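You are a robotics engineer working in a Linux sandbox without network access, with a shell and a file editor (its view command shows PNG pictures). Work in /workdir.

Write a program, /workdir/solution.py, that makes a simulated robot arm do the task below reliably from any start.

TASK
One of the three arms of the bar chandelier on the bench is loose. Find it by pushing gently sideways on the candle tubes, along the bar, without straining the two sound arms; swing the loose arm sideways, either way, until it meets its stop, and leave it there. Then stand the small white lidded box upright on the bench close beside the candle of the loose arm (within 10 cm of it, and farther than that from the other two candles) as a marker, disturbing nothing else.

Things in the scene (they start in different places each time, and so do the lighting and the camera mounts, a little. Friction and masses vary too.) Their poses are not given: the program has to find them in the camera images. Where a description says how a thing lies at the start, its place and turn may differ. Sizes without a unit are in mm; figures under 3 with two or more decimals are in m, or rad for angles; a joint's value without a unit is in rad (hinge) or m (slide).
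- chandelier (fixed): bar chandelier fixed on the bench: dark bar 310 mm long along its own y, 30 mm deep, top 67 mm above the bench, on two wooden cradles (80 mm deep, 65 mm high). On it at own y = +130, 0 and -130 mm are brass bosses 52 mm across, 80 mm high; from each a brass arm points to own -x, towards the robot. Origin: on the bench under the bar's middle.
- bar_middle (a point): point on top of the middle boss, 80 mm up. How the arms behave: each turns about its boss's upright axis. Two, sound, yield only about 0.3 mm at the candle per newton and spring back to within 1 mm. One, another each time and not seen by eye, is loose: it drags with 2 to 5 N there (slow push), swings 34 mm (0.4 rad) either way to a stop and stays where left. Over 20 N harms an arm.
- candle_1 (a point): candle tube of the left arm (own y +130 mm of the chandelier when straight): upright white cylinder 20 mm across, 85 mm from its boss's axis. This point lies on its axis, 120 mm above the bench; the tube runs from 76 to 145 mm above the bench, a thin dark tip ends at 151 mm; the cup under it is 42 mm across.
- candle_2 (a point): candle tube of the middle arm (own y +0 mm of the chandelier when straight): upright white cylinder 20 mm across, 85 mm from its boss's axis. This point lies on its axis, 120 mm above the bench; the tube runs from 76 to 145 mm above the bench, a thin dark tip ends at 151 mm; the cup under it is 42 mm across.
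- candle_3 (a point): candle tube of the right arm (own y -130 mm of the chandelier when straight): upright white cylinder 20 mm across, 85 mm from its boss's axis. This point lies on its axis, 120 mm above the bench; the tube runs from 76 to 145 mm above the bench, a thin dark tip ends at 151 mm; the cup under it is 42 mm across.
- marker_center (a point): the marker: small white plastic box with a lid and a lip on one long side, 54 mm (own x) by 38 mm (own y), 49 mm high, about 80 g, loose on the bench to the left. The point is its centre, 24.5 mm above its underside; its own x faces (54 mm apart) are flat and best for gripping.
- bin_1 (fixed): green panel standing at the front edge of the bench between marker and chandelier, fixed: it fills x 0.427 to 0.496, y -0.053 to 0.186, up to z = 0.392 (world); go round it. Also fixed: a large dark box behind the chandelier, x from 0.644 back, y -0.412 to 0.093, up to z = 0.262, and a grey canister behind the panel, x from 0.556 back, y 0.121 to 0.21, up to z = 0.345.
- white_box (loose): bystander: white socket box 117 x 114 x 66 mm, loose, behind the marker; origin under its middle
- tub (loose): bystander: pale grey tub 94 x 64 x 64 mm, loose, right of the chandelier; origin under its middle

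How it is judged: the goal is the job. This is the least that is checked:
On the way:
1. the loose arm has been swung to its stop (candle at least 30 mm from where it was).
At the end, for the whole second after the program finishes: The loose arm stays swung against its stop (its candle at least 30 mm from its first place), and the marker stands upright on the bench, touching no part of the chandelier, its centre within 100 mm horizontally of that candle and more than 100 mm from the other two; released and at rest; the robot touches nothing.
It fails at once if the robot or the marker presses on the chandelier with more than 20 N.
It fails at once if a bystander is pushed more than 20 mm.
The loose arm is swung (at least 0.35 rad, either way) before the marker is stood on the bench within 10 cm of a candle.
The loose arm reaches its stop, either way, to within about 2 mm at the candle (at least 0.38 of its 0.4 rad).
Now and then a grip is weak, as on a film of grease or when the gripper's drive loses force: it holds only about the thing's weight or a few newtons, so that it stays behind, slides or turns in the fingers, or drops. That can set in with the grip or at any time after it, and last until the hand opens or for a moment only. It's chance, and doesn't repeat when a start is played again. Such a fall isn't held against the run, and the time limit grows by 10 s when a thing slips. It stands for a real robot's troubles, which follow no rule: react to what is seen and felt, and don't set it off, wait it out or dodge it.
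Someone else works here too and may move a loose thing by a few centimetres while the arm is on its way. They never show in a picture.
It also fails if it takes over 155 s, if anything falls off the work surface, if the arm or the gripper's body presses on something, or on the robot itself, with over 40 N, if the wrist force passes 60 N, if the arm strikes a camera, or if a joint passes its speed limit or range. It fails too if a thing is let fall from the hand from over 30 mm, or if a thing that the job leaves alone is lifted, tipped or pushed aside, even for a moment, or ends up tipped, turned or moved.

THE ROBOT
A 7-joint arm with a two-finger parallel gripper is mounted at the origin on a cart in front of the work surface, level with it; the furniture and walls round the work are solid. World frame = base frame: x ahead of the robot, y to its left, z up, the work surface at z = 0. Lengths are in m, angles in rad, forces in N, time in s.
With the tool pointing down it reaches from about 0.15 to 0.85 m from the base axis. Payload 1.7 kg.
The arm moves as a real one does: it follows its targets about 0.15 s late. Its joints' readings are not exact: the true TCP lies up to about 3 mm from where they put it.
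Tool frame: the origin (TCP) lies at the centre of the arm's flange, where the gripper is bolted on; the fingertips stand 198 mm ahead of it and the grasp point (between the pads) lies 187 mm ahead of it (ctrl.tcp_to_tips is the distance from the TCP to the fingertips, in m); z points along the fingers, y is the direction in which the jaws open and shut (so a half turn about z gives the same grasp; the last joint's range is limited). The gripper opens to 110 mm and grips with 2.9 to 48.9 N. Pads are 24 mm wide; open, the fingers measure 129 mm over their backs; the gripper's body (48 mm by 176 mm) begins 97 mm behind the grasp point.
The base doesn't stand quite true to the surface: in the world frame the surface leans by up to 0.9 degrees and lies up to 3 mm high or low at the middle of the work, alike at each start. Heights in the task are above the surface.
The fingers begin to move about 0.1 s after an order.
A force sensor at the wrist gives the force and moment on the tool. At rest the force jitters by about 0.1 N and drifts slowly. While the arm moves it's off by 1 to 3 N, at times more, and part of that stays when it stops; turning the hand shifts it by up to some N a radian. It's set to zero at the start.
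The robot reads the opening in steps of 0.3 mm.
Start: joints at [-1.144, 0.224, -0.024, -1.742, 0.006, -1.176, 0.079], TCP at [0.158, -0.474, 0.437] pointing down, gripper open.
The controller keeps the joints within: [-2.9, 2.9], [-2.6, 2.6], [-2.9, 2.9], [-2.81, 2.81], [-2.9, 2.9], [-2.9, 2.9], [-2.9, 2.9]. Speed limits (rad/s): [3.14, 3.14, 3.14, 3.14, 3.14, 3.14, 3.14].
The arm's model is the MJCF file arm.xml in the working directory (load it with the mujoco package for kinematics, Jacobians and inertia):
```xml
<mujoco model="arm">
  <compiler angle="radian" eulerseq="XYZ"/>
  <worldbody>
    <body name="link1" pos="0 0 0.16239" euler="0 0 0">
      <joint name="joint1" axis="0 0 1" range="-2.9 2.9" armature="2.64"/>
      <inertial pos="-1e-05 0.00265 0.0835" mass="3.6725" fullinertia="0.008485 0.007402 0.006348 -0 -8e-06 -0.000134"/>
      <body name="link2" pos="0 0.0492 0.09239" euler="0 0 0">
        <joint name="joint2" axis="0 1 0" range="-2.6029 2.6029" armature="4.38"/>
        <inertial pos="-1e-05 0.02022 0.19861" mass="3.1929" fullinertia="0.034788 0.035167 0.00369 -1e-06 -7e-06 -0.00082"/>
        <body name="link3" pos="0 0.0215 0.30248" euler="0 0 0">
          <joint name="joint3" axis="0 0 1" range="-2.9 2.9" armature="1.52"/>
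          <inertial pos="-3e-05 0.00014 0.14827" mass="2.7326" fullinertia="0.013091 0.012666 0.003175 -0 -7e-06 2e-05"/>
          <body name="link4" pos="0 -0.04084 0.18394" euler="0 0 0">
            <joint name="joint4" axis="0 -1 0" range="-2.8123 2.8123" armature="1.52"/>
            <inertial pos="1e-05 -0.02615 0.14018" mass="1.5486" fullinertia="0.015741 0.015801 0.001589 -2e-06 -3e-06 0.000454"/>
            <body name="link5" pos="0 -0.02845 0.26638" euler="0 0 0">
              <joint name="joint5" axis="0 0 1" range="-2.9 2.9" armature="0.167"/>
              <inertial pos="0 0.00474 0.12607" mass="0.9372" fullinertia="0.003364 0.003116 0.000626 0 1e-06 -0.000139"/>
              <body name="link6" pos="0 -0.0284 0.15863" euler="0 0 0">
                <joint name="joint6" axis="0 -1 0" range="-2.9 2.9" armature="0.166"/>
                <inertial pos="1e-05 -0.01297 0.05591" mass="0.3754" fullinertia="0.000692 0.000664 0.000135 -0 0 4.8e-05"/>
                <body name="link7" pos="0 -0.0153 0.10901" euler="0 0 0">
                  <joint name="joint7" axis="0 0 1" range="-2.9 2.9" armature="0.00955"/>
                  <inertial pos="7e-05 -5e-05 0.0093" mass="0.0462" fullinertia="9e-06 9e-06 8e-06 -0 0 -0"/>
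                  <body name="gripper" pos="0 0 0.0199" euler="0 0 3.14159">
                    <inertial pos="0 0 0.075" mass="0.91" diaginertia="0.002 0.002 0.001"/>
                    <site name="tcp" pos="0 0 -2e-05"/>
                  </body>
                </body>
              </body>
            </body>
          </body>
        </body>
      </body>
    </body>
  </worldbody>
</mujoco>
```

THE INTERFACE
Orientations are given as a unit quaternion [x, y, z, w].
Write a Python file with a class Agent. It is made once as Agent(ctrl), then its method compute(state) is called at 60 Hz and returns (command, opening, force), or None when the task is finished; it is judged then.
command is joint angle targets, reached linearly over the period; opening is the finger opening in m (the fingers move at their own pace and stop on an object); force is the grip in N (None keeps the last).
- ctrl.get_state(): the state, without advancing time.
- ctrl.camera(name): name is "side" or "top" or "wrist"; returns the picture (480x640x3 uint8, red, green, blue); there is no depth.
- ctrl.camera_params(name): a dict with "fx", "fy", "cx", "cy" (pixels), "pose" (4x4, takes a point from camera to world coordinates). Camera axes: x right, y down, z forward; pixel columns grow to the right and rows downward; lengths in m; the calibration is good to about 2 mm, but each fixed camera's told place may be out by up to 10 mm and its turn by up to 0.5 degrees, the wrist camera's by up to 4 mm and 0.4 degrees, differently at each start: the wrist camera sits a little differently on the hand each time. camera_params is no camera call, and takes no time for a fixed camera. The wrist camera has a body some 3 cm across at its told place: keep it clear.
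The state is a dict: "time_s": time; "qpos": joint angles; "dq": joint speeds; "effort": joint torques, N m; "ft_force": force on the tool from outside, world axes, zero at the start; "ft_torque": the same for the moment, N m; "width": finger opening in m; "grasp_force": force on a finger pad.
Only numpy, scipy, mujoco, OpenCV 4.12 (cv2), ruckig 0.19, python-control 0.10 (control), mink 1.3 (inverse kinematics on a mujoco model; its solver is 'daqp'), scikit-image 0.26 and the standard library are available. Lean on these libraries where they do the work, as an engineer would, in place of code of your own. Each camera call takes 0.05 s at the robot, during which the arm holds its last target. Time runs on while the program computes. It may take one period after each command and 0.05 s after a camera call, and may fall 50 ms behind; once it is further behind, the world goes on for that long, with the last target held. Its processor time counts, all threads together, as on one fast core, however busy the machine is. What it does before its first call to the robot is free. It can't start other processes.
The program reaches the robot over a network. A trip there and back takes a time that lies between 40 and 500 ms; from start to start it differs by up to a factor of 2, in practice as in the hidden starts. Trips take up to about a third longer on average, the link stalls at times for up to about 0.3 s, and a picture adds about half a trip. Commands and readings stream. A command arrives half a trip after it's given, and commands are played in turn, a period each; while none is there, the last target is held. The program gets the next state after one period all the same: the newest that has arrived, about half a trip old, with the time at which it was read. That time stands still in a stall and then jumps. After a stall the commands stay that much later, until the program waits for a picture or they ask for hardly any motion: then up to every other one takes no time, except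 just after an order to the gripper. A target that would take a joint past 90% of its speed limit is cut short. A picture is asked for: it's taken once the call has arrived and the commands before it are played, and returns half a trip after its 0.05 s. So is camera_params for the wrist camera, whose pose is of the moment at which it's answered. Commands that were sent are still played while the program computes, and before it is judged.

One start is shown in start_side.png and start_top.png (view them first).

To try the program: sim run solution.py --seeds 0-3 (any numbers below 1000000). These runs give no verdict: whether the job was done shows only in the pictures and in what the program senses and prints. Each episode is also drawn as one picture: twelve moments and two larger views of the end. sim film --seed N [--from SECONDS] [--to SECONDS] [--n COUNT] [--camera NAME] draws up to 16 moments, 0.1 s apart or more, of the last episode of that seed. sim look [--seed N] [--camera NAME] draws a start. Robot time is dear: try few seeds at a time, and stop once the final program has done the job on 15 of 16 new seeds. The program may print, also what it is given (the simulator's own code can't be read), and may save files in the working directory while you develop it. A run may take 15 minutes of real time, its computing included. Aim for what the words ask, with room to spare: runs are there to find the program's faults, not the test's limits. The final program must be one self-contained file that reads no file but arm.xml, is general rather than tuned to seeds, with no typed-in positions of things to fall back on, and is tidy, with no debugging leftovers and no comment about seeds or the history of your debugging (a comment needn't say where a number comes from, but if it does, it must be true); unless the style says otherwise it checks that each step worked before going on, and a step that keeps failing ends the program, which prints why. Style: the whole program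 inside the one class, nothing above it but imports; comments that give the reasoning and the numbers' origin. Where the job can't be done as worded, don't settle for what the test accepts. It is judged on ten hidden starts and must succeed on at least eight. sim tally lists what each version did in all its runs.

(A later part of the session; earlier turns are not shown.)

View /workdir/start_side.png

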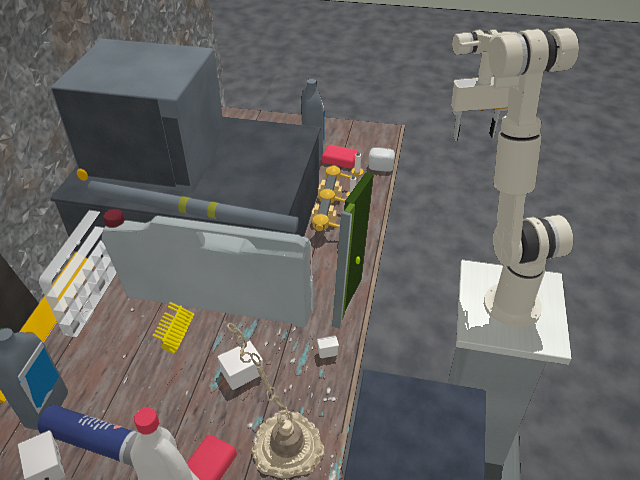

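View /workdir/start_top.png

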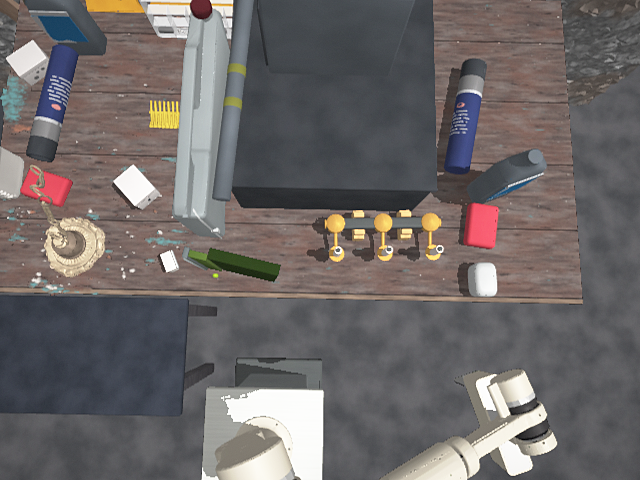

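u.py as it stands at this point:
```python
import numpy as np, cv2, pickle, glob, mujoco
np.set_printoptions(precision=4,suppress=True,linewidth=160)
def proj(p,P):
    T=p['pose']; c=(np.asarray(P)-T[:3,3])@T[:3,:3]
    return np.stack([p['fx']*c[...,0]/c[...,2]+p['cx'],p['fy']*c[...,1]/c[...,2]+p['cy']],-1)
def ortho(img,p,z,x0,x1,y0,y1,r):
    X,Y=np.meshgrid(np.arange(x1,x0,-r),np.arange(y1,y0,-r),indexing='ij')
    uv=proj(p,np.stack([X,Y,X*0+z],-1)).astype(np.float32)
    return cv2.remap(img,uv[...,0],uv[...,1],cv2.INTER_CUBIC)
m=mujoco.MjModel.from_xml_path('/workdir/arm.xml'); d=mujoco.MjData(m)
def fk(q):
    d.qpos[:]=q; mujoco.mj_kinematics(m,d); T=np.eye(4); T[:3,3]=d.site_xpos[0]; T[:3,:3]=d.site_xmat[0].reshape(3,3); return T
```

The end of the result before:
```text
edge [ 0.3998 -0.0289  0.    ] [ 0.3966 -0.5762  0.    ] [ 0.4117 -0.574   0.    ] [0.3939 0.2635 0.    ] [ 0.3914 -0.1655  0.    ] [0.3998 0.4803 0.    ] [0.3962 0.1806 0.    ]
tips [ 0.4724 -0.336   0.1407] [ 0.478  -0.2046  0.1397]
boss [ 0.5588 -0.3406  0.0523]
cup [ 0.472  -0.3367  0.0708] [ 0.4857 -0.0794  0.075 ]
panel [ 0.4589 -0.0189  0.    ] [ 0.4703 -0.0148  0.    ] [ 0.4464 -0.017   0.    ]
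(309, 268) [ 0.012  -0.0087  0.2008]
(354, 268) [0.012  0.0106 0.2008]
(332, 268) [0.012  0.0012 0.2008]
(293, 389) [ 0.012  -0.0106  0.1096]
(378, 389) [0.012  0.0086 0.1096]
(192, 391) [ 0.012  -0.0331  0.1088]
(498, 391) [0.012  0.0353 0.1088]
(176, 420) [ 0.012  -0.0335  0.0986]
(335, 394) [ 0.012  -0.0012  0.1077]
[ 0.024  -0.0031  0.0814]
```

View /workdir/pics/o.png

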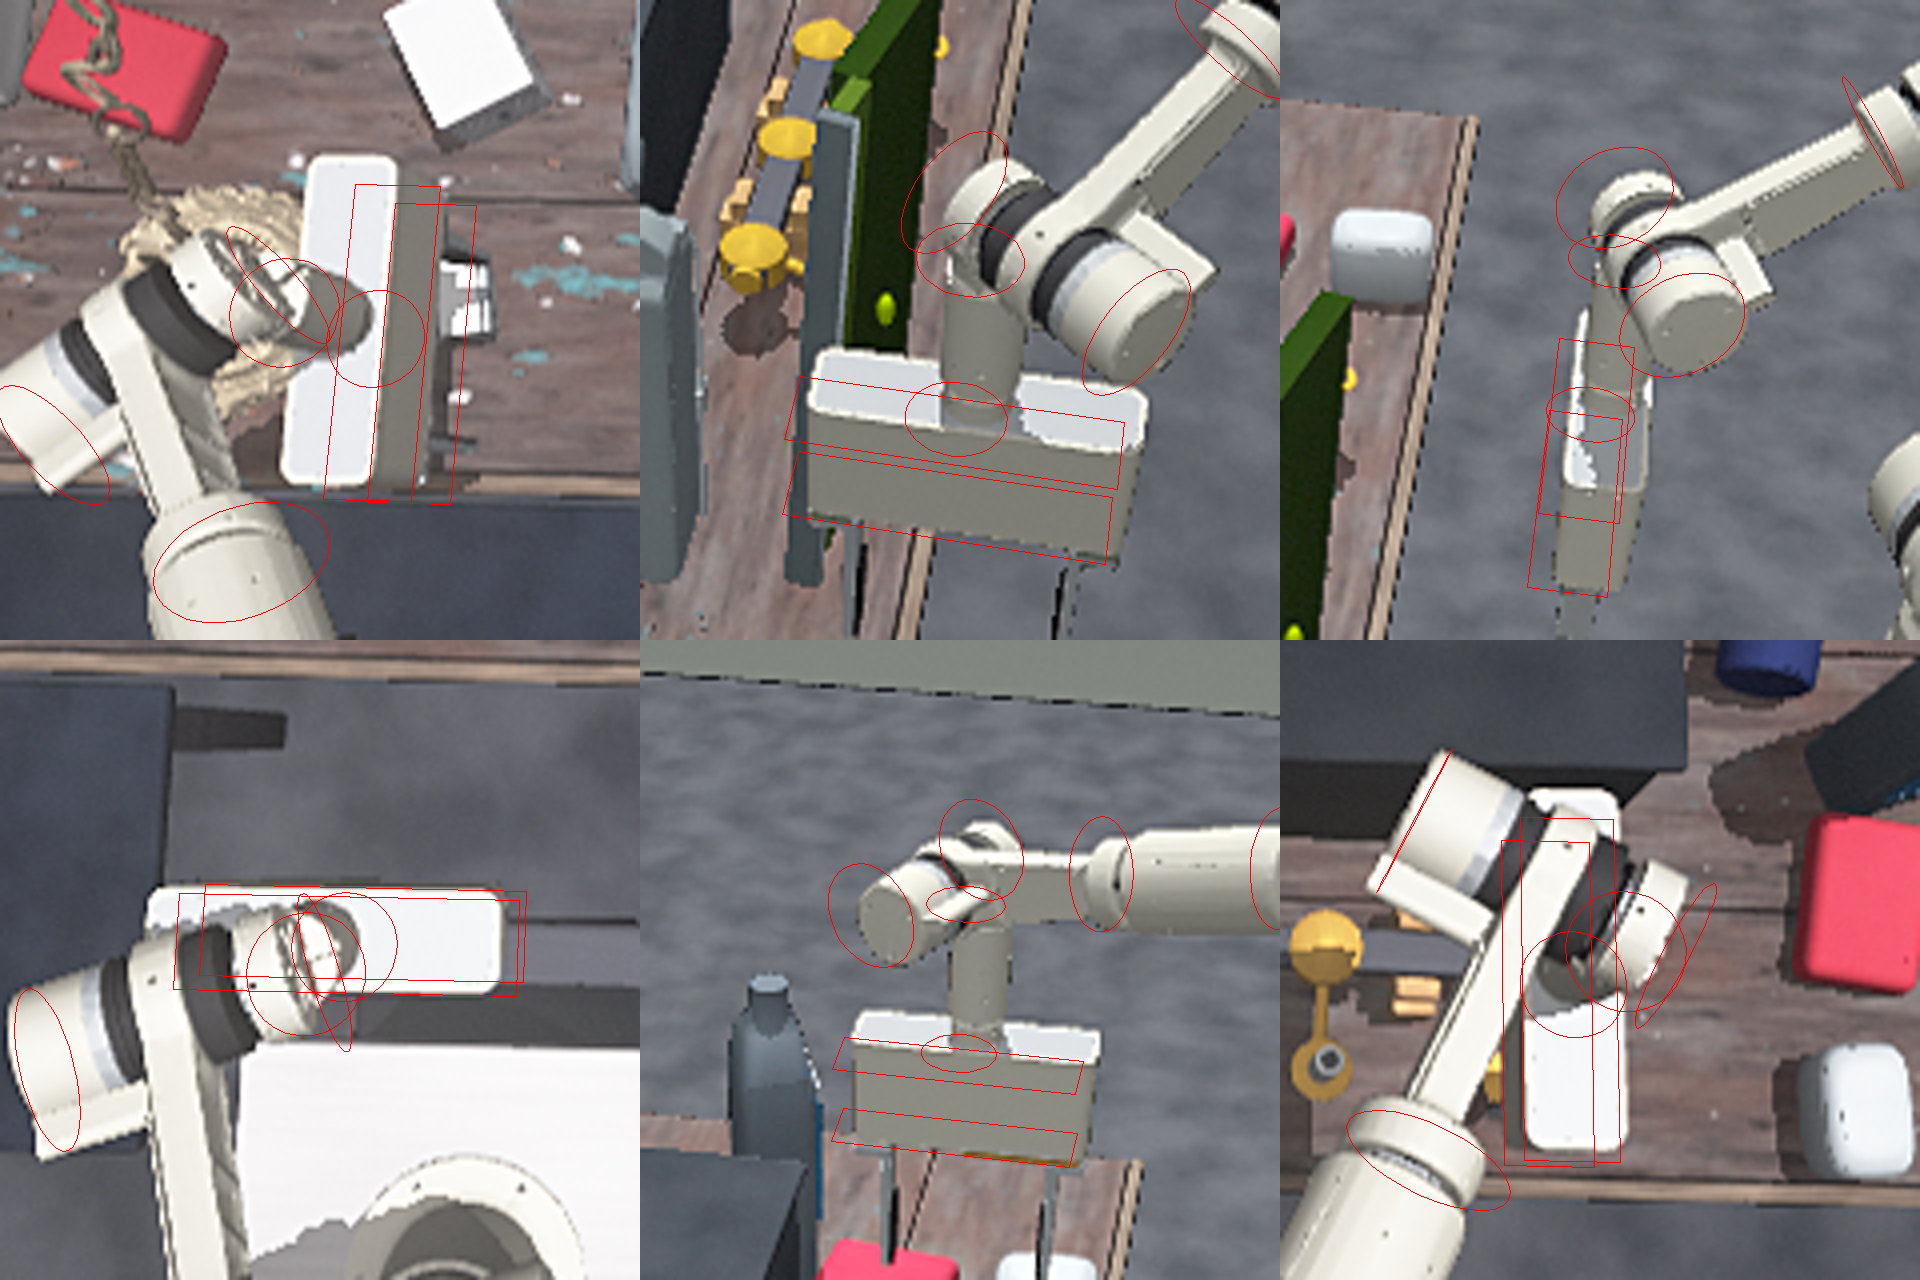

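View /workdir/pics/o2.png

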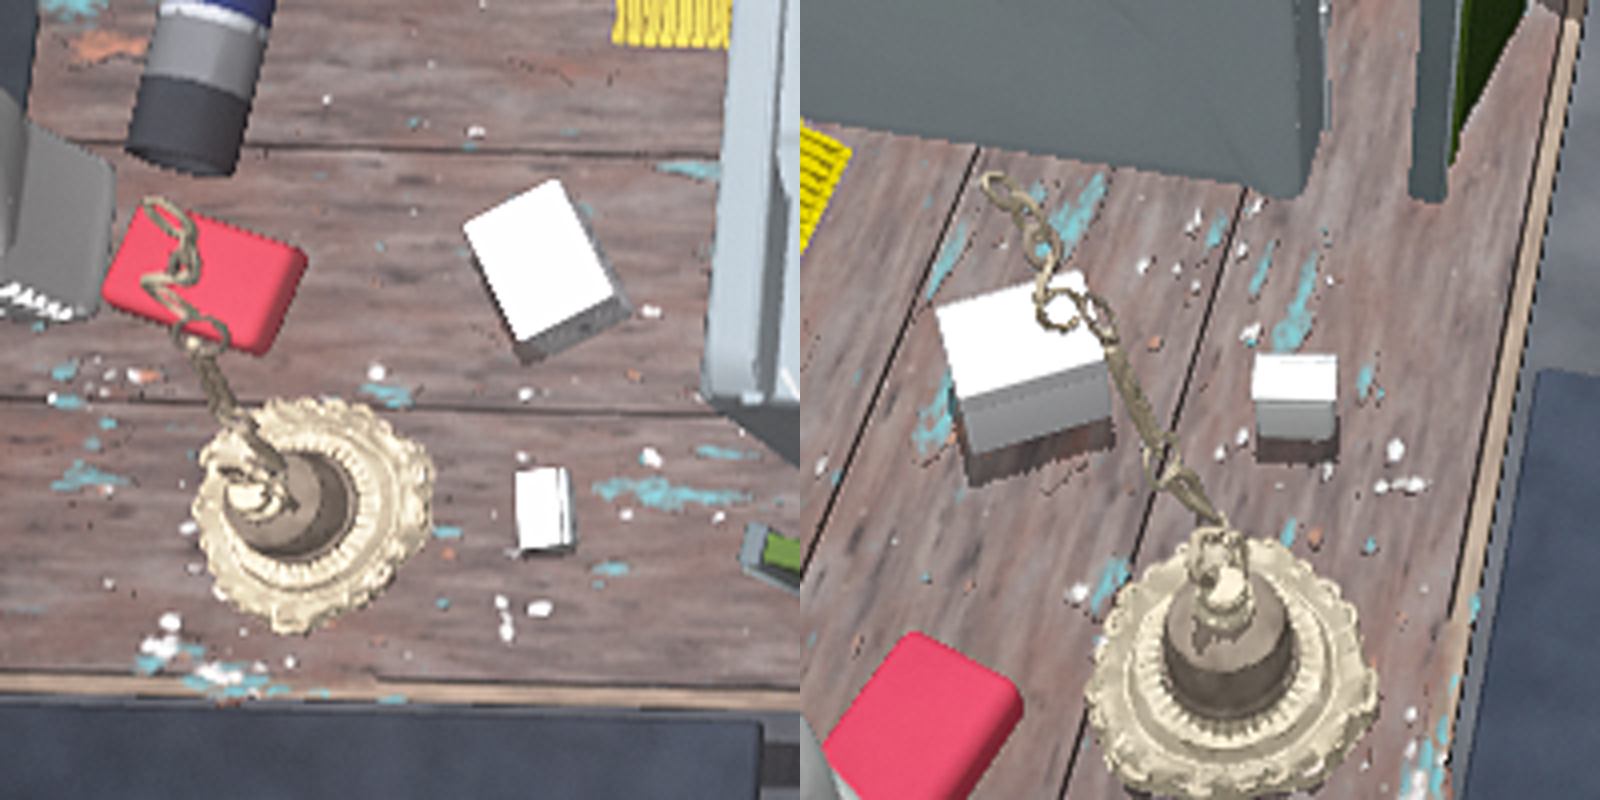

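```bash
cd /workdir; python -c "import mujoco;print(mujoco.__version__)"; cat > ex2.py <<'E'
import numpy as np, cv2, pickle, time, mujoco, mink
from scipy.spatial.transform import Rotation as Rot
class Agent:
    def __init__(s,c):
        s.c=c; s.m=mujoco.MjModel.from_xml_path('arm.xml'); s.cfg=mink.Configuration(s.m)
        s.t=mink.FrameTask('tcp','site',1,1); s.p=mink.PostureTask(s.m,1e-2); s.g=None; s.w=.11; s.log=[]; s.shots=[]; s.tag=''
    def ik(s,x,q):
        R=Rot.from_euler('ZYX',x[3:]).as_matrix()@np.diag([1,-1,-1]); p=x[:3]
        s.cfg.update(q); s.t.set_target(mink.SE3.from_rotation_and_translation(mink.SO3.from_matrix(R),p-R[:,2]*.187))
        for i in range(3):
            r=s.cfg.q.copy(); r[2]=0; s.p.set_target(r)
            s.cfg.integrate_inplace(mink.solve_ik(s.cfg,[s.t,s.p],1,'daqp',1e-6),1)
        return s.cfg.q.copy()
    def go(s,x,T):
        x0=s.x; x=np.array(list(x)+[0]*(6-len(x))); n=int(T*60)
        for i in range(1,n+1):
            u=i/n; u=u**3*(10-15*u+6*u*u); s.x=x0+(x-x0)*u; s.q=s.ik(s.x,s.q); yield
        for i in range(30): yield
    def creep(s,v,dist,thr,tag):
        for i in range(20): yield
        f0=s.st['ft_force'].copy(); v=np.array(list(v)+[0,0,0]); s.tag=tag
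        for i in range(int(dist/np.linalg.norm(v)*60)):
            if np.linalg.norm(s.st['ft_force']-f0)>thr: break
            s.x=s.x+v/60; s.q=s.ik(s.x,s.q); yield
        for i in range(50): yield
        s.tag=''
    def shot(s,*names):
        o={n:(s.c.camera(n),s.c.camera_params(n)) for n in names}; yield
        o['st']=s.st; s.shots.append(o)
    def run(s):
        s.q=s.st['qpos'].copy(); s.x=np.array([.158,-.474,.25,-1.249,0,0])
        yield from s.go([.42,-.21,.30,0],2.5); yield from s.shot('wrist')
        yield from s.go([.53,-.19,.33,-1.57,.45],2); yield from s.shot('wrist')
        yield from s.go([.45,-.19,.22,-1.57,.6],1.5); yield from s.shot('wrist')
        yield from s.go([.50,-.23,.3,-2.9,0],2); yield from s.shot('wrist')
        yield from s.go([.473,-.336,.2,0],3); s.w=.044; yield from s.shot('wrist')
        yield from s.go([.473,-.336,.13,0],1.5); yield from s.shot('wrist')
        yield from s.creep([0,.004,0],.052,6,'p3')
        yield from s.go([.473,s.x[1]-.008,.13,0],.5);yield from s.go([.473,s.x[1],.2,0],1)
        yield from s.go([.478,-.206,.2,0],1);yield from s.go([.478,-.206,.13,0],1.5)
        yield from s.creep([0,-.004,0],.052,6,'p2')
        yield from s.go([.478,s.x[1]+.008,.13,0],.5);yield from s.go([.478,s.x[1],.25,0],1); s.w=.11
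        yield from s.go([.45,-.15,.47,0],2); yield from s.shot('wrist')
        yield from s.go([.42,.07,.47,0],2); yield from s.shot('wrist')
        yield from s.go([.48,.33,.47,1.57],2); yield from s.shot('wrist')
        yield from s.go([.50,.33,.16,1.57],2);yield from s.shot('wrist')
        yield from s.go([.50,.35,.09,1.57],1);yield from s.shot('wrist')
        yield from s.go([.50,.33,.09,1.57,.4],1);yield from s.shot('wrist')
        yield from s.go([.48,.33,.12,0,-.3],2);yield from s.shot('wrist')
        pickle.dump((s.shots,s.log),open('/workdir/d/e_%d.pkl'%(time.time()*1000),'wb'))
    def compute(s,st):
        s.st=st
        if s.g is None: s.g=s.run()
        try: next(s.g)
        except StopIteration: return None
        s.log.append((st,s.q.copy(),s.tag))
        return s.q,s.w,20
E
sim run ex2.py --seeds 21 | cut -c1-250; python -c "
from u import *
S,L=pickle.load(open(sorted(glob.glob('d/e_*'))[-1],'rb'))
im=[s['wrist'][0] for s in S]; im+= [im[0]*0]*(15-len(im))
cv2.imwrite(f'pics/wrist.png',np.vstack([np.hstack(im[i*3:i*3+3]) for i in range(5)])[...,::-1])
g=lambda q:(lambda T:T[:3,3]+.187*T[:3,2])(fk(q))
for tag in ('p3','p2'):
  for st,q,t in [l for l in L if l[2]==tag][::10]: print(tag,round(st['time_s'],2),g(q)[1].round(4),g(st['qpos']),st['ft_force'].round(1),round(st['width'],4))
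"
```

View /workdir/pics/wrist.png

```text
3.10.0
seed 21: ran (72.12 s, 0.08 s of it while the program computed)
  peaks (forces smoothed over 0.04 s; joint_speed as a share of its limit): {'wrist_N': 10.0, 'joint_speed': 0.61}
seed 21 drawn, picture: /workdir/pics/film_10_21.png
1 run
p3 21.59 -0.3359 [ 0.473 -0.336  0.13 ] [-0.9  0.3  0.3] 0.044
p3 21.76 -0.3353 [ 0.473 -0.336  0.13 ] [-0.8  0.3  0.2] 0.044
p3 21.93 -0.3346 [ 0.473 -0.336  0.13 ] [-1.1  0.1  0.3] 0.044
p3 22.09 -0.3339 [ 0.473 -0.336  0.13 ] [-0.8  0.1  0.2] 0.044
p3 22.26 -0.3333 [ 0.4726 -0.3358  0.1296] [-1.   0.2 -0.2] 0.044
p3 22.43 -0.3326 [ 0.4724 -0.3352  0.1292] [-0.7  0.3 -0.2] 0.044
p3 22.59 -0.3319 [ 0.4727 -0.3342  0.1294] [-0.6  0.4  0.1] 0.044
p3 22.76 -0.3313 [ 0.4729 -0.3334  0.1298] [-1.1  0.4  0.2] 0.044
p3 22.93 -0.3306 [ 0.473  -0.3327  0.1299] [-1.   0.1 -0.1] 0.044
p3 23.09 -0.3299 [ 0.473 -0.332  0.13 ] [-1.1  0.2  0.3] 0.044
p3 23.26 -0.3293 [ 0.473  -0.3314  0.13  ] [-1.2  0.3  0.2] 0.044
p3 23.43 -0.3286 [ 0.473  -0.3307  0.13  ] [-0.6  0.4 -0.3] 0.044
p3 23.59 -0.3279 [ 0.473 -0.33   0.13 ] [-0.8  0.4  0.1] 0.044
p3 23.76 -0.3273 [ 0.473  -0.3294  0.13  ] [-1.   0.1 -0. ] 0.044
p3 23.93 -0.3266 [ 0.473  -0.3287  0.13  ] [-0.8  0.1  0.2] 0.044
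p3 24.09 -0.3259 [ 0.473 -0.328  0.13 ] [-1.1  0.2 -0.1] 0.044
p3 24.26 -0.3253 [ 0.473  -0.3274  0.13  ] [-0.9  0.4  0. ] 0.044
p3 24.43 -0.3246 [ 0.473  -0.3267  0.13  ] [-1.1  0.2  0. ] 0.044
p3 24.59 -0.3239 [ 0.473 -0.326  0.13 ] [-1.   0.3  0. ] 0.044
p3 24.76 -0.3233 [ 0.473  -0.3254  0.13  ] [-1.2  0.  -0.4] 0.044
p3 24.93 -0.3226 [ 0.473  -0.3247  0.13  ] [-1.3  0.5  0.2] 0.044
p3 25.09 -0.3219 [ 0.473  -0.3241  0.13  ] [-0.7  0.  -0.1] 0.044
p3 25.26 -0.3213 [ 0.473 -0.324  0.13 ] [-0.7 -2.3 -1.4] 0.044
p3 25.43 -0.3206 [ 0.4729 -0.3233  0.13  ] [-0.8 -2.4 -1.2] 0.044
p3 25.59 -0.3199 [ 0.4728 -0.3225  0.13  ] [-0.4 -2.3 -1.3] 0.044
p3 25.76 -0.3193 [ 0.4728 -0.3217  0.13  ] [-0.9 -2.4 -1.4] 0.044
p3 25.93 -0.3186 [ 0.4728 -0.3209  0.13  ] [-1.5 -2.3 -1.1] 0.044
p3 26.09 -0.3179 [ 0.4727 -0.3202  0.13  ] [-1.6 -2.4 -0.7] 0.044
p3 26.26 -0.3173 [ 0.4727 -0.3195  0.13  ] [-2.2 -2.6 -0.5] 0.044
p3 26.43 -0.3166 [ 0.4727 -0.3188  0.13  ] [-2.1 -2.4 -0.3] 0.044
p3 26.59 -0.3159 [ 0.4727 -0.3181  0.13  ] [-2.8 -2.1  0.1] 0.044
p3 26.76 -0.3153 [ 0.4729 -0.3175  0.13  ] [-2.6 -2.4 -0.5] 0.044
p3 26.93 -0.3146 [ 0.4729 -0.3168  0.13  ] [-2.8 -2.3 -0.1] 0.044
p3 27.09 -0.3139 [ 0.4729 -0.3161  0.13  ] [-2.9 -2.2  0.1] 0.044
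p3 27.26 -0.3133 [ 0.4729 -0.3155  0.13  ] [-2.7 -2.1 -0.1] 0.044
p3 27.43 -0.3126 [ 0.4729 -0.3148  0.13  ] [-2.8 -2.7  0.1] 0.044
p3 27.59 -0.3119 [ 0.4729 -0.3141  0.13  ] [-3.1 -2.3  0.1] 0.044
p3 27.76 -0.3113 [ 0.473  -0.3135  0.13  ] [-2.8 -2.6 -0. ] 0.044
p3 27.93 -0.3106 [ 0.473  -0.3128  0.13  ] [-3.  -2.3 -0.2] 0.044
p3 28.09 -0.3099 [ 0.473  -0.3121  0.13  ] [-2.7 -2.5 -0.2] 0.044
p3 28.26 -0.3093 [ 0.4731 -0.3113  0.13  ] [-2.4 -2.2  0.1] 0.044
p3 28.43 -0.3086 [ 0.4731 -0.3106  0.13  ] [-2.4 -2.3 -0.1] 0.044
p3 28.59 -0.3079 [ 0.4731 -0.31    0.13  ] [-2.1 -2.3 -0. ] 0.044
p3 28.76 -0.3073 [ 0.4732 -0.3093  0.13  ] [-1.7 -2.4 -0.1] 0.044
p3 28.93 -0.3066 [ 0.4732 -0.3087  0.13  ] [-1.5 -2.6 -0.6] 0.044
p3 29.09 -0.3059 [ 0.4733 -0.308   0.13  ] [-0.7 -2.3 -0.8] 0.044
p3 29.26 -0.3053 [ 0.4734 -0.3073  0.13  ] [-0.3 -2.6 -1.1] 0.044
p3 29.43 -0.3046 [ 0.4734 -0.3065  0.13  ] [ 0.2 -2.8 -1.6] 0.044
p3 29.59 -0.3039 [ 0.4735 -0.3059  0.1301] [ 0.5 -2.9 -1.3] 0.044
p3 29.76 -0.3033 [ 0.4735 -0.3052  0.1301] [ 1.  -2.6 -1.2] 0.044
p3 29.93 -0.3026 [ 0.4735 -0.3046  0.1302] [ 1.  -2.7 -0.6] 0.044
p3 30.09 -0.3019 [ 0.4734 -0.3039  0.1302] [ 0.7 -2.9 -0.3] 0.044
p3 30.26 -0.3013 [ 0.4734 -0.3032  0.1302] [ 1.1 -2.7 -0.1] 0.044
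p3 30.43 -0.3006 [ 0.4733 -0.3026  0.1301] [ 1.3 -2.6  0.6] 0.044
p3 30.59 -0.2999 [ 0.4733 -0.3019  0.1301] [ 1.1 -3.1  0.7] 0.044
p3 30.76 -0.2993 [ 0.4732 -0.3012  0.13  ] [ 1.2 -3.   0.3] 0.044
p3 30.93 -0.2986 [ 0.4732 -0.3005  0.13  ] [ 1.3 -3.   0.7] 0.044
p3 31.09 -0.2979 [ 0.4732 -0.2998  0.13  ] [ 1.2 -3.   0.1] 0.044
p3 31.26 -0.2973 [ 0.4731 -0.2992  0.1299] [ 1.1 -3.  -0. ] 0.044
p3 31.43 -0.2966 [ 0.473  -0.2986  0.1299] [ 1.3 -2.8  0.1] 0.044
p3 31.59 -0.2959 [ 0.473  -0.298   0.1299] [ 1.1 -3.1 -0.2] 0.044
p3 31.76 -0.2953 [ 0.473  -0.2974  0.13  ] [ 1.2 -3.2 -0.2] 0.044
p3 31.93 -0.2946 [ 0.473  -0.2967  0.13  ] [ 1.1 -3.2 -0.2] 0.044
p3 32.09 -0.2939 [ 0.473  -0.2961  0.13  ] [ 1.5 -3.2 -0.3] 0.044
p3 32.26 -0.2933 [ 0.473  -0.2954  0.13  ] [ 1.3 -3.3 -0.3] 0.044
p3 32.42 -0.2926 [ 0.473  -0.2947  0.13  ] [ 1.4 -3.4 -0.2] 0.044
p3 32.59 -0.2919 [ 0.473  -0.2941  0.13  ] [ 1.5 -3.  -0.4] 0.044
p3 32.76 -0.2913 [ 0.473  -0.2934  0.13  ] [ 1.7 -3.4  0. ] 0.044
p3 32.92 -0.2906 [ 0.473  -0.2928  0.13  ] [ 1.5 -3.5 -0. ] 0.044
p3 33.09 -0.2899 [ 0.473  -0.2921  0.1301] [ 1.3 -3.3 -0.1] 0.044
p3 33.26 -0.2893 [ 0.4731 -0.2914  0.1301] [ 1.7 -3.3  0.1] 0.044
p3 33.42 -0.2886 [ 0.4731 -0.2909  0.1301] [ 1.8 -4.3 -0.5] 0.044
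p3 33.59 -0.2883 [ 0.4732 -0.2907  0.1301] [ 2.3 -5.3 -1.1] 0.044
p3 33.76 -0.2883 [ 0.4733 -0.2905  0.13  ] [ 2.9 -6.4 -2.3] 0.044
p3 33.92 -0.2883 [ 0.4733 -0.2903  0.13  ] [ 3.3 -7.4 -3. ] 0.044
p3 34.09 -0.2883 [ 0.4734 -0.2903  0.13  ] [ 3.2 -8.  -3.3] 0.044
p3 34.26 -0.2883 [ 0.4734 -0.2903  0.13  ] [ 3.4 -7.8 -3.5] 0.044
p2 40.69 -0.2061 [ 0.4781 -0.206   0.1301] [-0.8  0.1  0.3] 0.044
p2 40.86 -0.2067 [ 0.478 -0.206  0.13 ] [-1.   0.2  0.4] 0.044
p2 41.02 -0.2074 [ 0.478 -0.206  0.13 ] [-0.8  0.2  0.3] 0.044
p2 41.19 -0.2081 [ 0.478 -0.206  0.13 ] [-0.8  0.2  0.4] 0.044
p2 41.36 -0.2087 [ 0.478  -0.206   0.1298] [-0.7  0.4  0.3] 0.044
p2 41.52 -0.2094 [ 0.4776 -0.2066  0.1295] [-0.6 -0.  -0.1] 0.044
p2 41.69 -0.2101 [ 0.4779 -0.2077  0.1297] [-0.9  0.6  0.1] 0.044
p2 41.86 -0.2107 [ 0.478  -0.2086  0.1299] [-0.9  0.2 -0.1] 0.044
p2 42.02 -0.2114 [ 0.478  -0.2093  0.13  ] [-0.8 -0.1  0.2] 0.044
p2 42.19 -0.2121 [ 0.478 -0.21   0.13 ] [-1.   0.7  0.3] 0.044
p2 42.36 -0.2127 [ 0.478  -0.2106  0.13  ] [-0.8  0.4  0. ] 0.044
p2 42.52 -0.2134 [ 0.478  -0.2113  0.13  ] [-1.1  0.5  0.2] 0.044
p2 42.69 -0.2141 [ 0.478 -0.212  0.13 ] [-0.7  0.2  0.2] 0.044
p2 42.86 -0.2147 [ 0.478  -0.2126  0.13  ] [-0.9  0.3  0.1] 0.044
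p2 43.02 -0.2154 [ 0.478  -0.2133  0.13  ] [-0.8  0.6 -0.1] 0.044
p2 43.19 -0.2161 [ 0.478 -0.214  0.13 ] [-0.8  0.4  0.1] 0.044
p2 43.36 -0.2167 [ 0.478  -0.2146  0.13  ] [-0.8  0.2  0.1] 0.044
p2 43.52 -0.2174 [ 0.478  -0.2153  0.13  ] [-0.9  0.4  0.1] 0.044
p2 43.69 -0.2181 [ 0.478 -0.216  0.13 ] [-0.9  0.8  0. ] 0.044
p2 43.86 -0.2187 [ 0.4779 -0.2168  0.13  ] [-1.1  0.7 -0.2] 0.044
p2 44.02 -0.2194 [ 0.4779 -0.2174  0.13  ] [-0.8  0.5 -0.1] 0.044
p2 44.19 -0.2201 [ 0.4779 -0.2181  0.13  ] [-1.2  0.4 -0.1] 0.044
p2 44.36 -0.2207 [ 0.4779 -0.2183  0.13  ] [-0.7  2.5  0.6] 0.044
p2 44.52 -0.2214 [ 0.4779 -0.2187  0.13  ] [-1.1  3.9  1.2] 0.044
p2 44.69 -0.222 [ 0.4778 -0.2192  0.13  ] [-1.1  5.9  2.2] 0.044
p2 44.86 -0.222 [ 0.4777 -0.2196  0.1299] [-1.7  6.5  2.8] 0.044
p2 45.02 -0.222 [ 0.4777 -0.2198  0.1299] [-2.2  7.3  3.4] 0.044
p2 45.19 -0.222 [ 0.4777 -0.22    0.1299] [-2.3  7.9  3.8] 0.044
p2 45.36 -0.222 [ 0.4777 -0.22    0.1299] [-2.   7.9  3.7] 0.044
```

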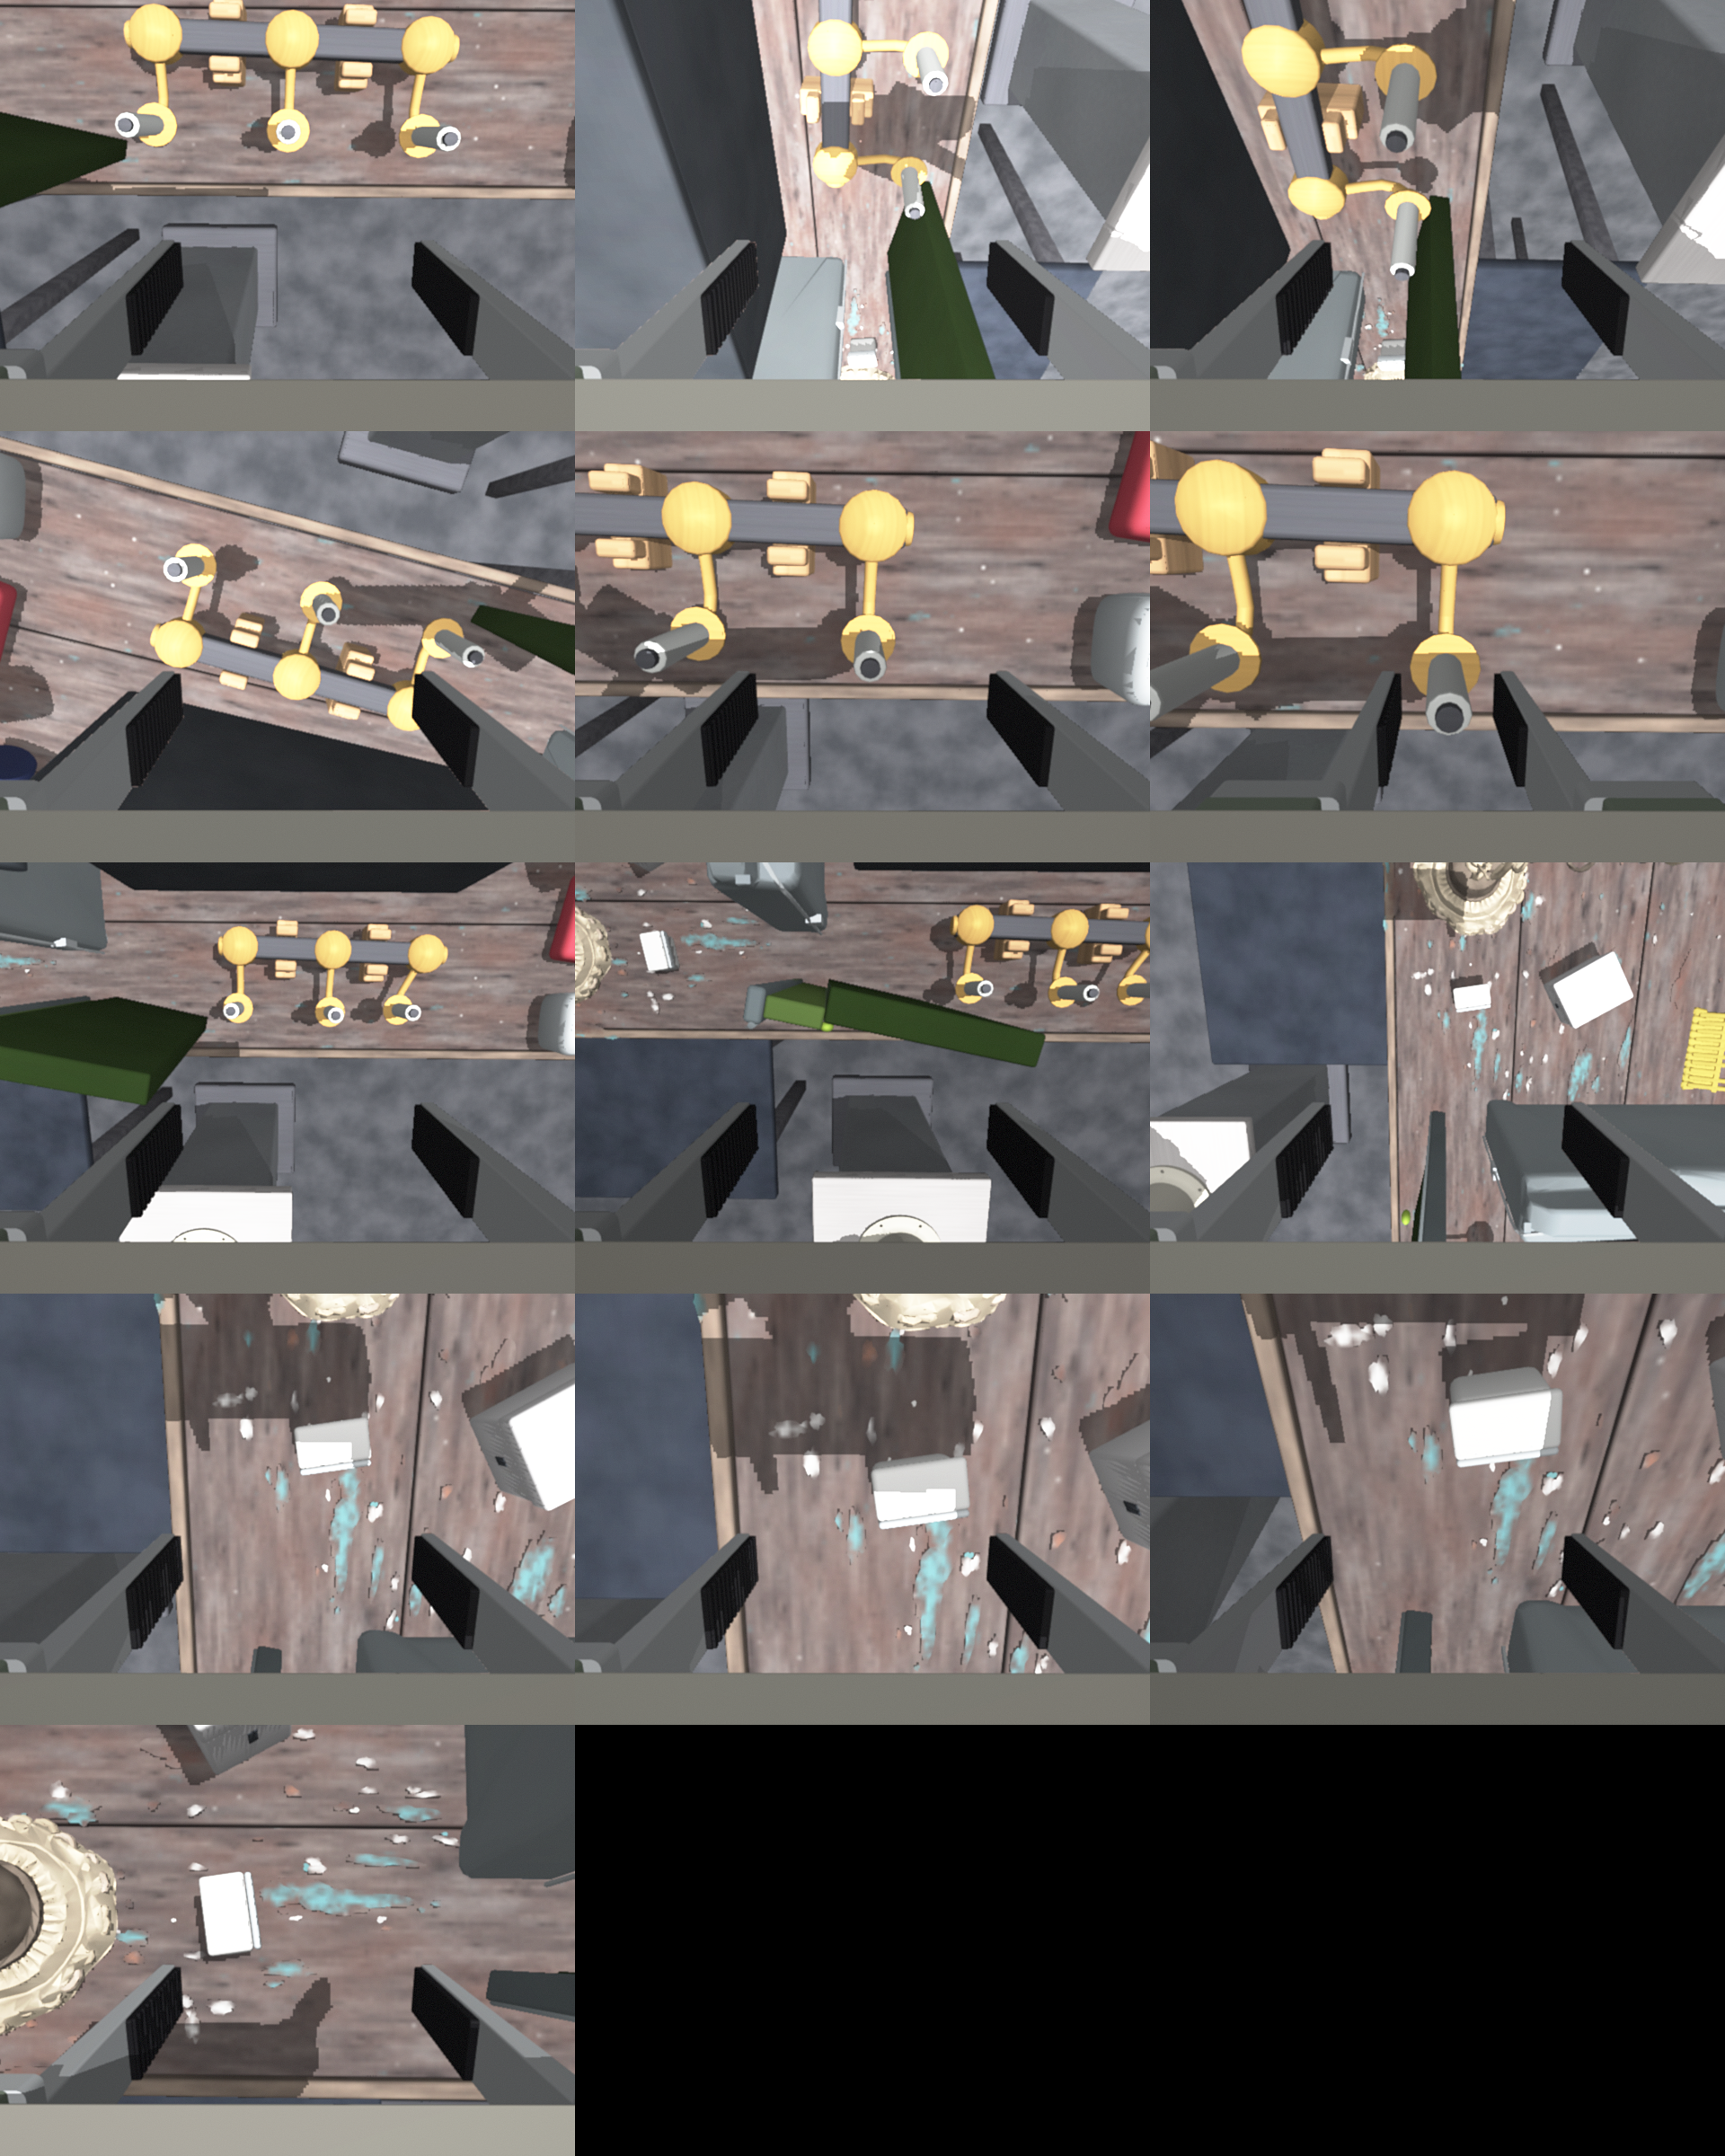

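```bash
cd /workdir; cat >> u.py <<'E'
def ray(p,u,v): return p['pose'][:3,3],p['pose'][:3,:3]@[(u-p['cx'])/p['fx'],(v-p['cy'])/p['fy'],1]
def onz(p,u,v,z): a,b=ray(p,u,v); return a+b*(z-a[2])/b[2]
def tri(*r):
    A=0;B=0
    for a,b in r: b=b/np.linalg.norm(b); M=np.eye(3)-np.outer(b,b); A=A+M;B=B+M@a
    return np.linalg.solve(A,B)
E
cat > m2.py <<'E'
from u import *
F=sorted(glob.glob('d/e_*'))
S0,_=pickle.load(open(F[0],'rb')); S,L=pickle.load(open(F[1],'rb'))
W=lambda k:S[k]['wrist'][1]
print('panel top',tri(ray(W(6),167,268),ray(W(7),512,227)),tri(ray(W(6),181,237),ray(W(7),523,192)))
print([onz(W(7),*uv,.392) for uv in ((512,227),(523,192),(283,132),(279,168))])
print('panel foot',onz(W(0),141,160,0),onz(W(0),140,177,0),onz(W(3),533,194,0),onz(W(3),525,210,0), onz(W(8),320,277,0),onz(W(12),545,275,0),onz(W(12),545,305,0))
t,s=S0[0]['top'][1],S0[1]['side'][1]
def both(a,b): return tri(ray(t,a[0]/4,130+a[1]/4),ray(s,170+(b[0]-800)/4,280+b[1]/4))
print('chain end',both((155,203),(993,183)),'mid',both((200,335),(1095,315)),'lamp top',both((250,490),(1222,580)),'base',onz(t,312/4,130+513/4,.02),onz(t,433/4,130+513/4,.02))
print('wbox',[onz(W(8),(u-1150)/.898,v/.898-960,.066) for u,v in ((1551,980),(1613,953),(1632,996),(1575,1027))])
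print('lamp',onz(W(12),130,210,.02),onz(W(8),358,80,.02), 'red',onz(W(6),613,105,.03),onz(W(6),633,45,.03),onz(W(4),597,112,.03))
o=[]
for k in (9,10,11,12):
    im,p=S[k]['wrist']; o.append(ortho(im,p,.049,.45,.55,.31,.41,.00025)[:400,:400])
o2=[]
for k,z,x,y in ((6,.075,.52,-.21),(0,.075,.52,-.21),(4,.075,.52,-.3),(1,.075,.52,-.21)):
    im,p=S[k]['wrist']; o2.append(ortho(im,p,z,x-.1,x+.1,y-.1,y+.1,.0005)[:400,:400])
cv2.imwrite('pics/o.png',np.vstack([np.hstack(o),np.hstack(o2)])[...,::-1])
E
python m2.py
```

View /workdir/pics/o.png

```text
panel top [ 0.432  -0.0475  0.365 ] [ 0.4521 -0.0558  0.3578]
[array([ 0.4362, -0.0356,  0.392 ]), array([ 0.4562, -0.0397,  0.392 ]), array([0.4889, 0.0937, 0.392 ]), array([0.4696, 0.0963, 0.392 ])]
panel foot [ 0.4613 -0.0194  0.    ] [ 0.4435 -0.0166  0.    ] [ 0.441  -0.0124  0.    ] [ 0.4594 -0.0147  0.    ] [0.4786 0.185  0.    ] [0.4904 0.1804 0.    ] [0.4702 0.1812 0.    ]
chain end [0.6531 0.5026 0.3489] mid [0.5991 0.5146 0.2667] lamp top [0.5275 0.5581 0.1033] base [0.535  0.5562 0.02  ] [0.5369 0.4704 0.02  ]
wbox [array([0.6386, 0.4009, 0.066 ]), array([0.7223, 0.4372, 0.066 ]), array([0.7554, 0.3786, 0.066 ]), array([0.6778, 0.3346, 0.066 ])]
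lamp [0.5324 0.4553 0.02  ] [0.5292 0.4678 0.02  ] red [ 0.555  -0.5377  0.03  ] [ 0.6293 -0.552   0.03  ] [ 0.5568 -0.5374  0.03  ]
```

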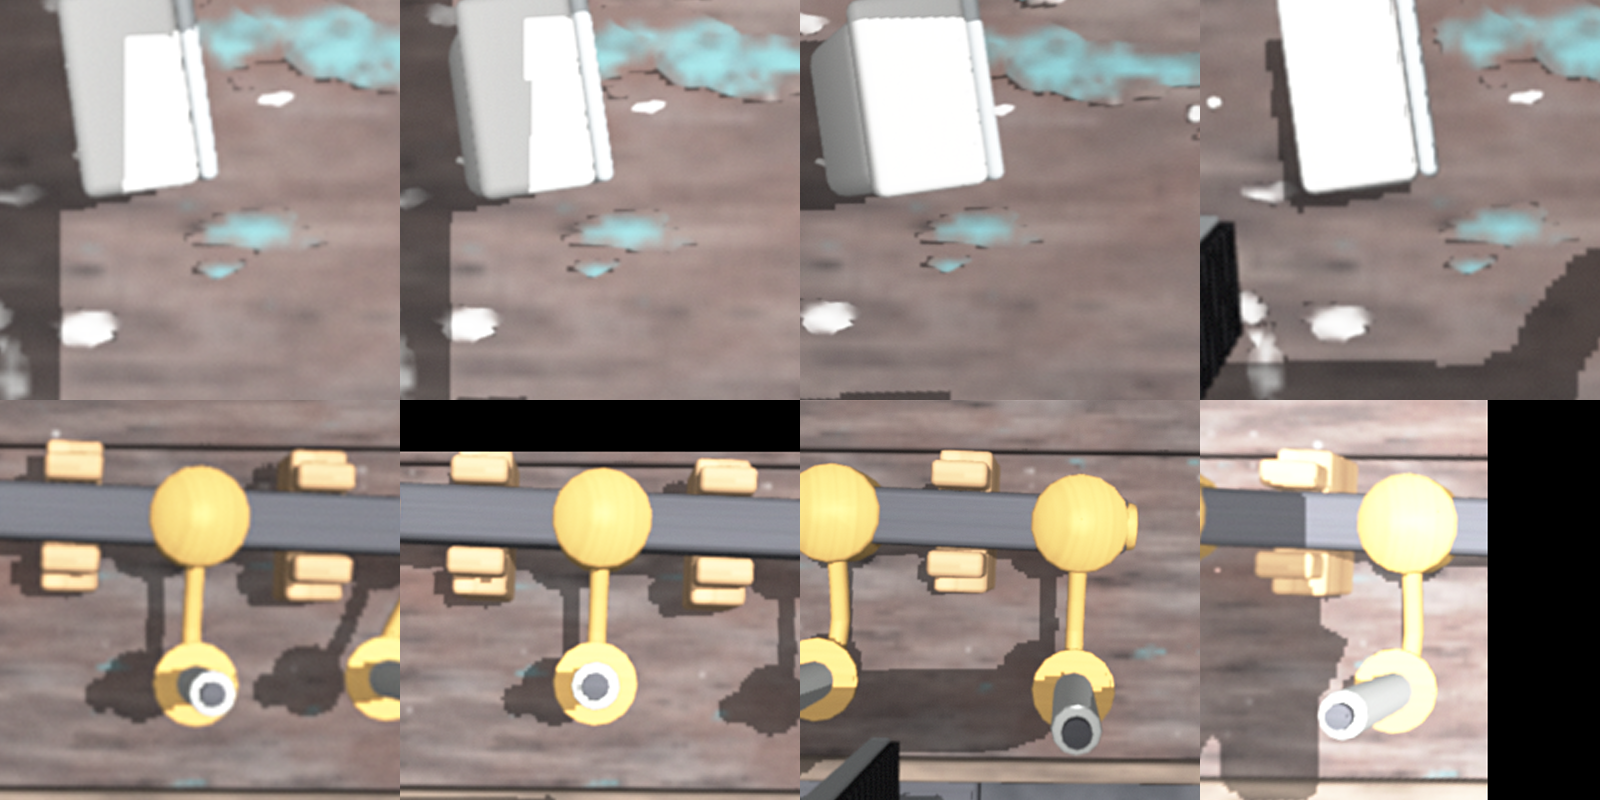

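```bash
cd /workdir; python - <<'E'
from u import *
F=sorted(glob.glob('d/e_*'))
S0,_=pickle.load(open(F[0],'rb')); W=lambda k:S0[k]['wrist'][1]
print('table',tri(ray(W(4),133,69),ray(W(5),444,83),ray(W(6),346,301)))
src=open('ex2.py').read()
a=src.index("        yield from s.go([.42,-.21"); b=src.index("        pickle.dump")
body='''        s.w=0
        def rep(t):
            s.cfg.update(s.st['qpos']); X=s.cfg.get_transform_frame_to_world('tcp','site').as_matrix(); print(t,(X[:3,3]+.1985*X[:3,2]).round(4),s.st['ft_force'].round(1))
        yield from s.go([.445,-.13,.25,-1.57,.5],3)
        yield from s.go([.445,-.085,.10,-1.57,.5],2)
        yield from s.creep([0,.006,0],.062,2,'a'); rep('end')
        yield from s.go([.445,-.085,.10,-1.57,.5],1)
        yield from s.go([.485,-.085,.10,-1.57,.5],1)
        yield from s.creep([0,.006,0],.05,2,'a'); rep('rear')
        yield from s.go([.485,-.13,.10,-1.57,.5],1)
        yield from s.go([.45,-.17,.03,-1.57,0.3],1.5)
        yield from s.creep([0,0,-.004],.03,2,'z'); rep('z1')
        yield from s.go([.45,-.17,.05,-1.57,0.3],.7)
        yield from s.go([.3,-.17,.1,-1.57,0],1.5)
        yield from s.go([.3,.36,.1,1.57,0],3)
        yield from s.go([.43,.37,.1,1.57,0],1)
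        yield from s.go([.43,.37,.03,1.57,0],1)
        yield from s.creep([0,0,-.004],.03,2,'z'); rep('z2')
        yield from s.go([.402,.37,.035,1.57,0],1)
        yield from s.creep([0,0,-.004],.035,2,'z'); rep('z3')
'''
open('ex3.py','w').write(src[:a]+body+src[b:])
E
sim run ex3.py --seeds 0 | cut -c1-200;  python -c "
from u import *
S,L=pickle.load(open(sorted(glob.glob('d/e_*'))[-1],'rb'))
g=lambda q:(lambda T:T[:3,3]+.1985*T[:3,2])(fk(q))
for st,q,t in [l for l in L if l[2]=='z'][::10]: 
  if abs(st['ft_force'][2])>1:print(round(st['time_s'],2),g(q)[2].round(4),g(st['qpos']),st['ft_force'].round(1),round(st['width'],4))
"
```

```text
table [ 0.3889  0.24   -0.1006]
seed 0: ran (61.93 s)
  peaks (forces smoothed over 0.04 s; joint_speed as a share of its limit): {'wrist_N': 19.54, 'joint_speed': 0.36}
  printed:
    end [ 0.4452 -0.035   0.0898] [-0.1 -9.8  4.3]
    rear [ 0.485  -0.0294  0.0899] [ 1.5 -0.6  1.8]
    z1 [ 0.4505 -0.1638  0.0158] [ 0.1 11.4 12.2]
    z2 [ 0.43    0.37   -0.0043] [ -7.8 -10.8  17.9]
    z3 [ 0.4021  0.37   -0.003 ] [ -7.8 -10.8  18.8]
seed 0 drawn, picture: /workdir/pics/film_11_0.png
1 run
31.26 0.0189 [ 0.4509 -0.1644  0.0201] [1.4 8.8 9.7] 0.0005
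31.43 0.0183 [ 0.4509 -0.1644  0.0201] [1.5 8.6 9.5] 0.0005
31.59 0.0176 [ 0.4509 -0.1644  0.02  ] [1.7 8.8 9.4] 0.0005
31.76 0.0169 [ 0.4509 -0.1644  0.02  ] [1.5 8.8 9.4] 0.0005
31.93 0.0163 [ 0.4508 -0.1644  0.0198] [1.1 9.2 9.5] 0.0005
32.09 0.0156 [ 0.4507 -0.1643  0.0192] [ 1.  10.  10.4] 0.0005
32.26 0.0149 [ 0.4506 -0.1642  0.0185] [ 0.8 10.3 10.5] 0.0005
32.42 0.0146 [ 0.4505 -0.1641  0.0178] [ 0.5 10.4 11.2] 0.0005
32.59 0.0146 [ 0.4505 -0.1641  0.0172] [ 0.2 10.5 11.4] 0.0005
32.76 0.0146 [ 0.4505 -0.1639  0.0166] [ 0.2 11.1 12.2] 0.0005
32.92 0.0146 [ 0.4505 -0.1638  0.016 ] [-0.  11.2 11.9] 0.0005
33.09 0.0146 [ 0.4505 -0.1638  0.0158] [ 0.1 11.4 12.2] 0.0005
49.62 -0.0066 [ 0.43    0.37   -0.0042] [-4.5 -9.   6.8] 0.0005
49.79 -0.0066 [ 0.43    0.37   -0.0042] [-5.8 -9.5 11.4] 0.0005
49.96 -0.0066 [ 0.43    0.37   -0.0043] [ -7.  -10.2  15.9] 0.0005
50.12 -0.0066 [ 0.43    0.37   -0.0043] [ -7.7 -10.8  17.8] 0.0005
50.29 -0.0066 [ 0.43    0.37   -0.0043] [ -7.6 -10.9  17.9] 0.0005
59.46 -0.0052 [ 0.402   0.37   -0.0029] [-4.4 -8.8  6.3] 0.0005
59.62 -0.0052 [ 0.4021  0.37   -0.0029] [-5.5 -9.5 11.4] 0.0005
59.79 -0.0052 [ 0.4021  0.37   -0.003 ] [ -6.9 -10.3  16.3] 0.0005
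59.96 -0.0052 [ 0.4021  0.37   -0.003 ] [ -7.6 -10.9  18.6] 0.0005
60.12 -0.0052 [ 0.4021  0.37   -0.003 ] [ -7.8 -10.9  18.8] 0.0005
```

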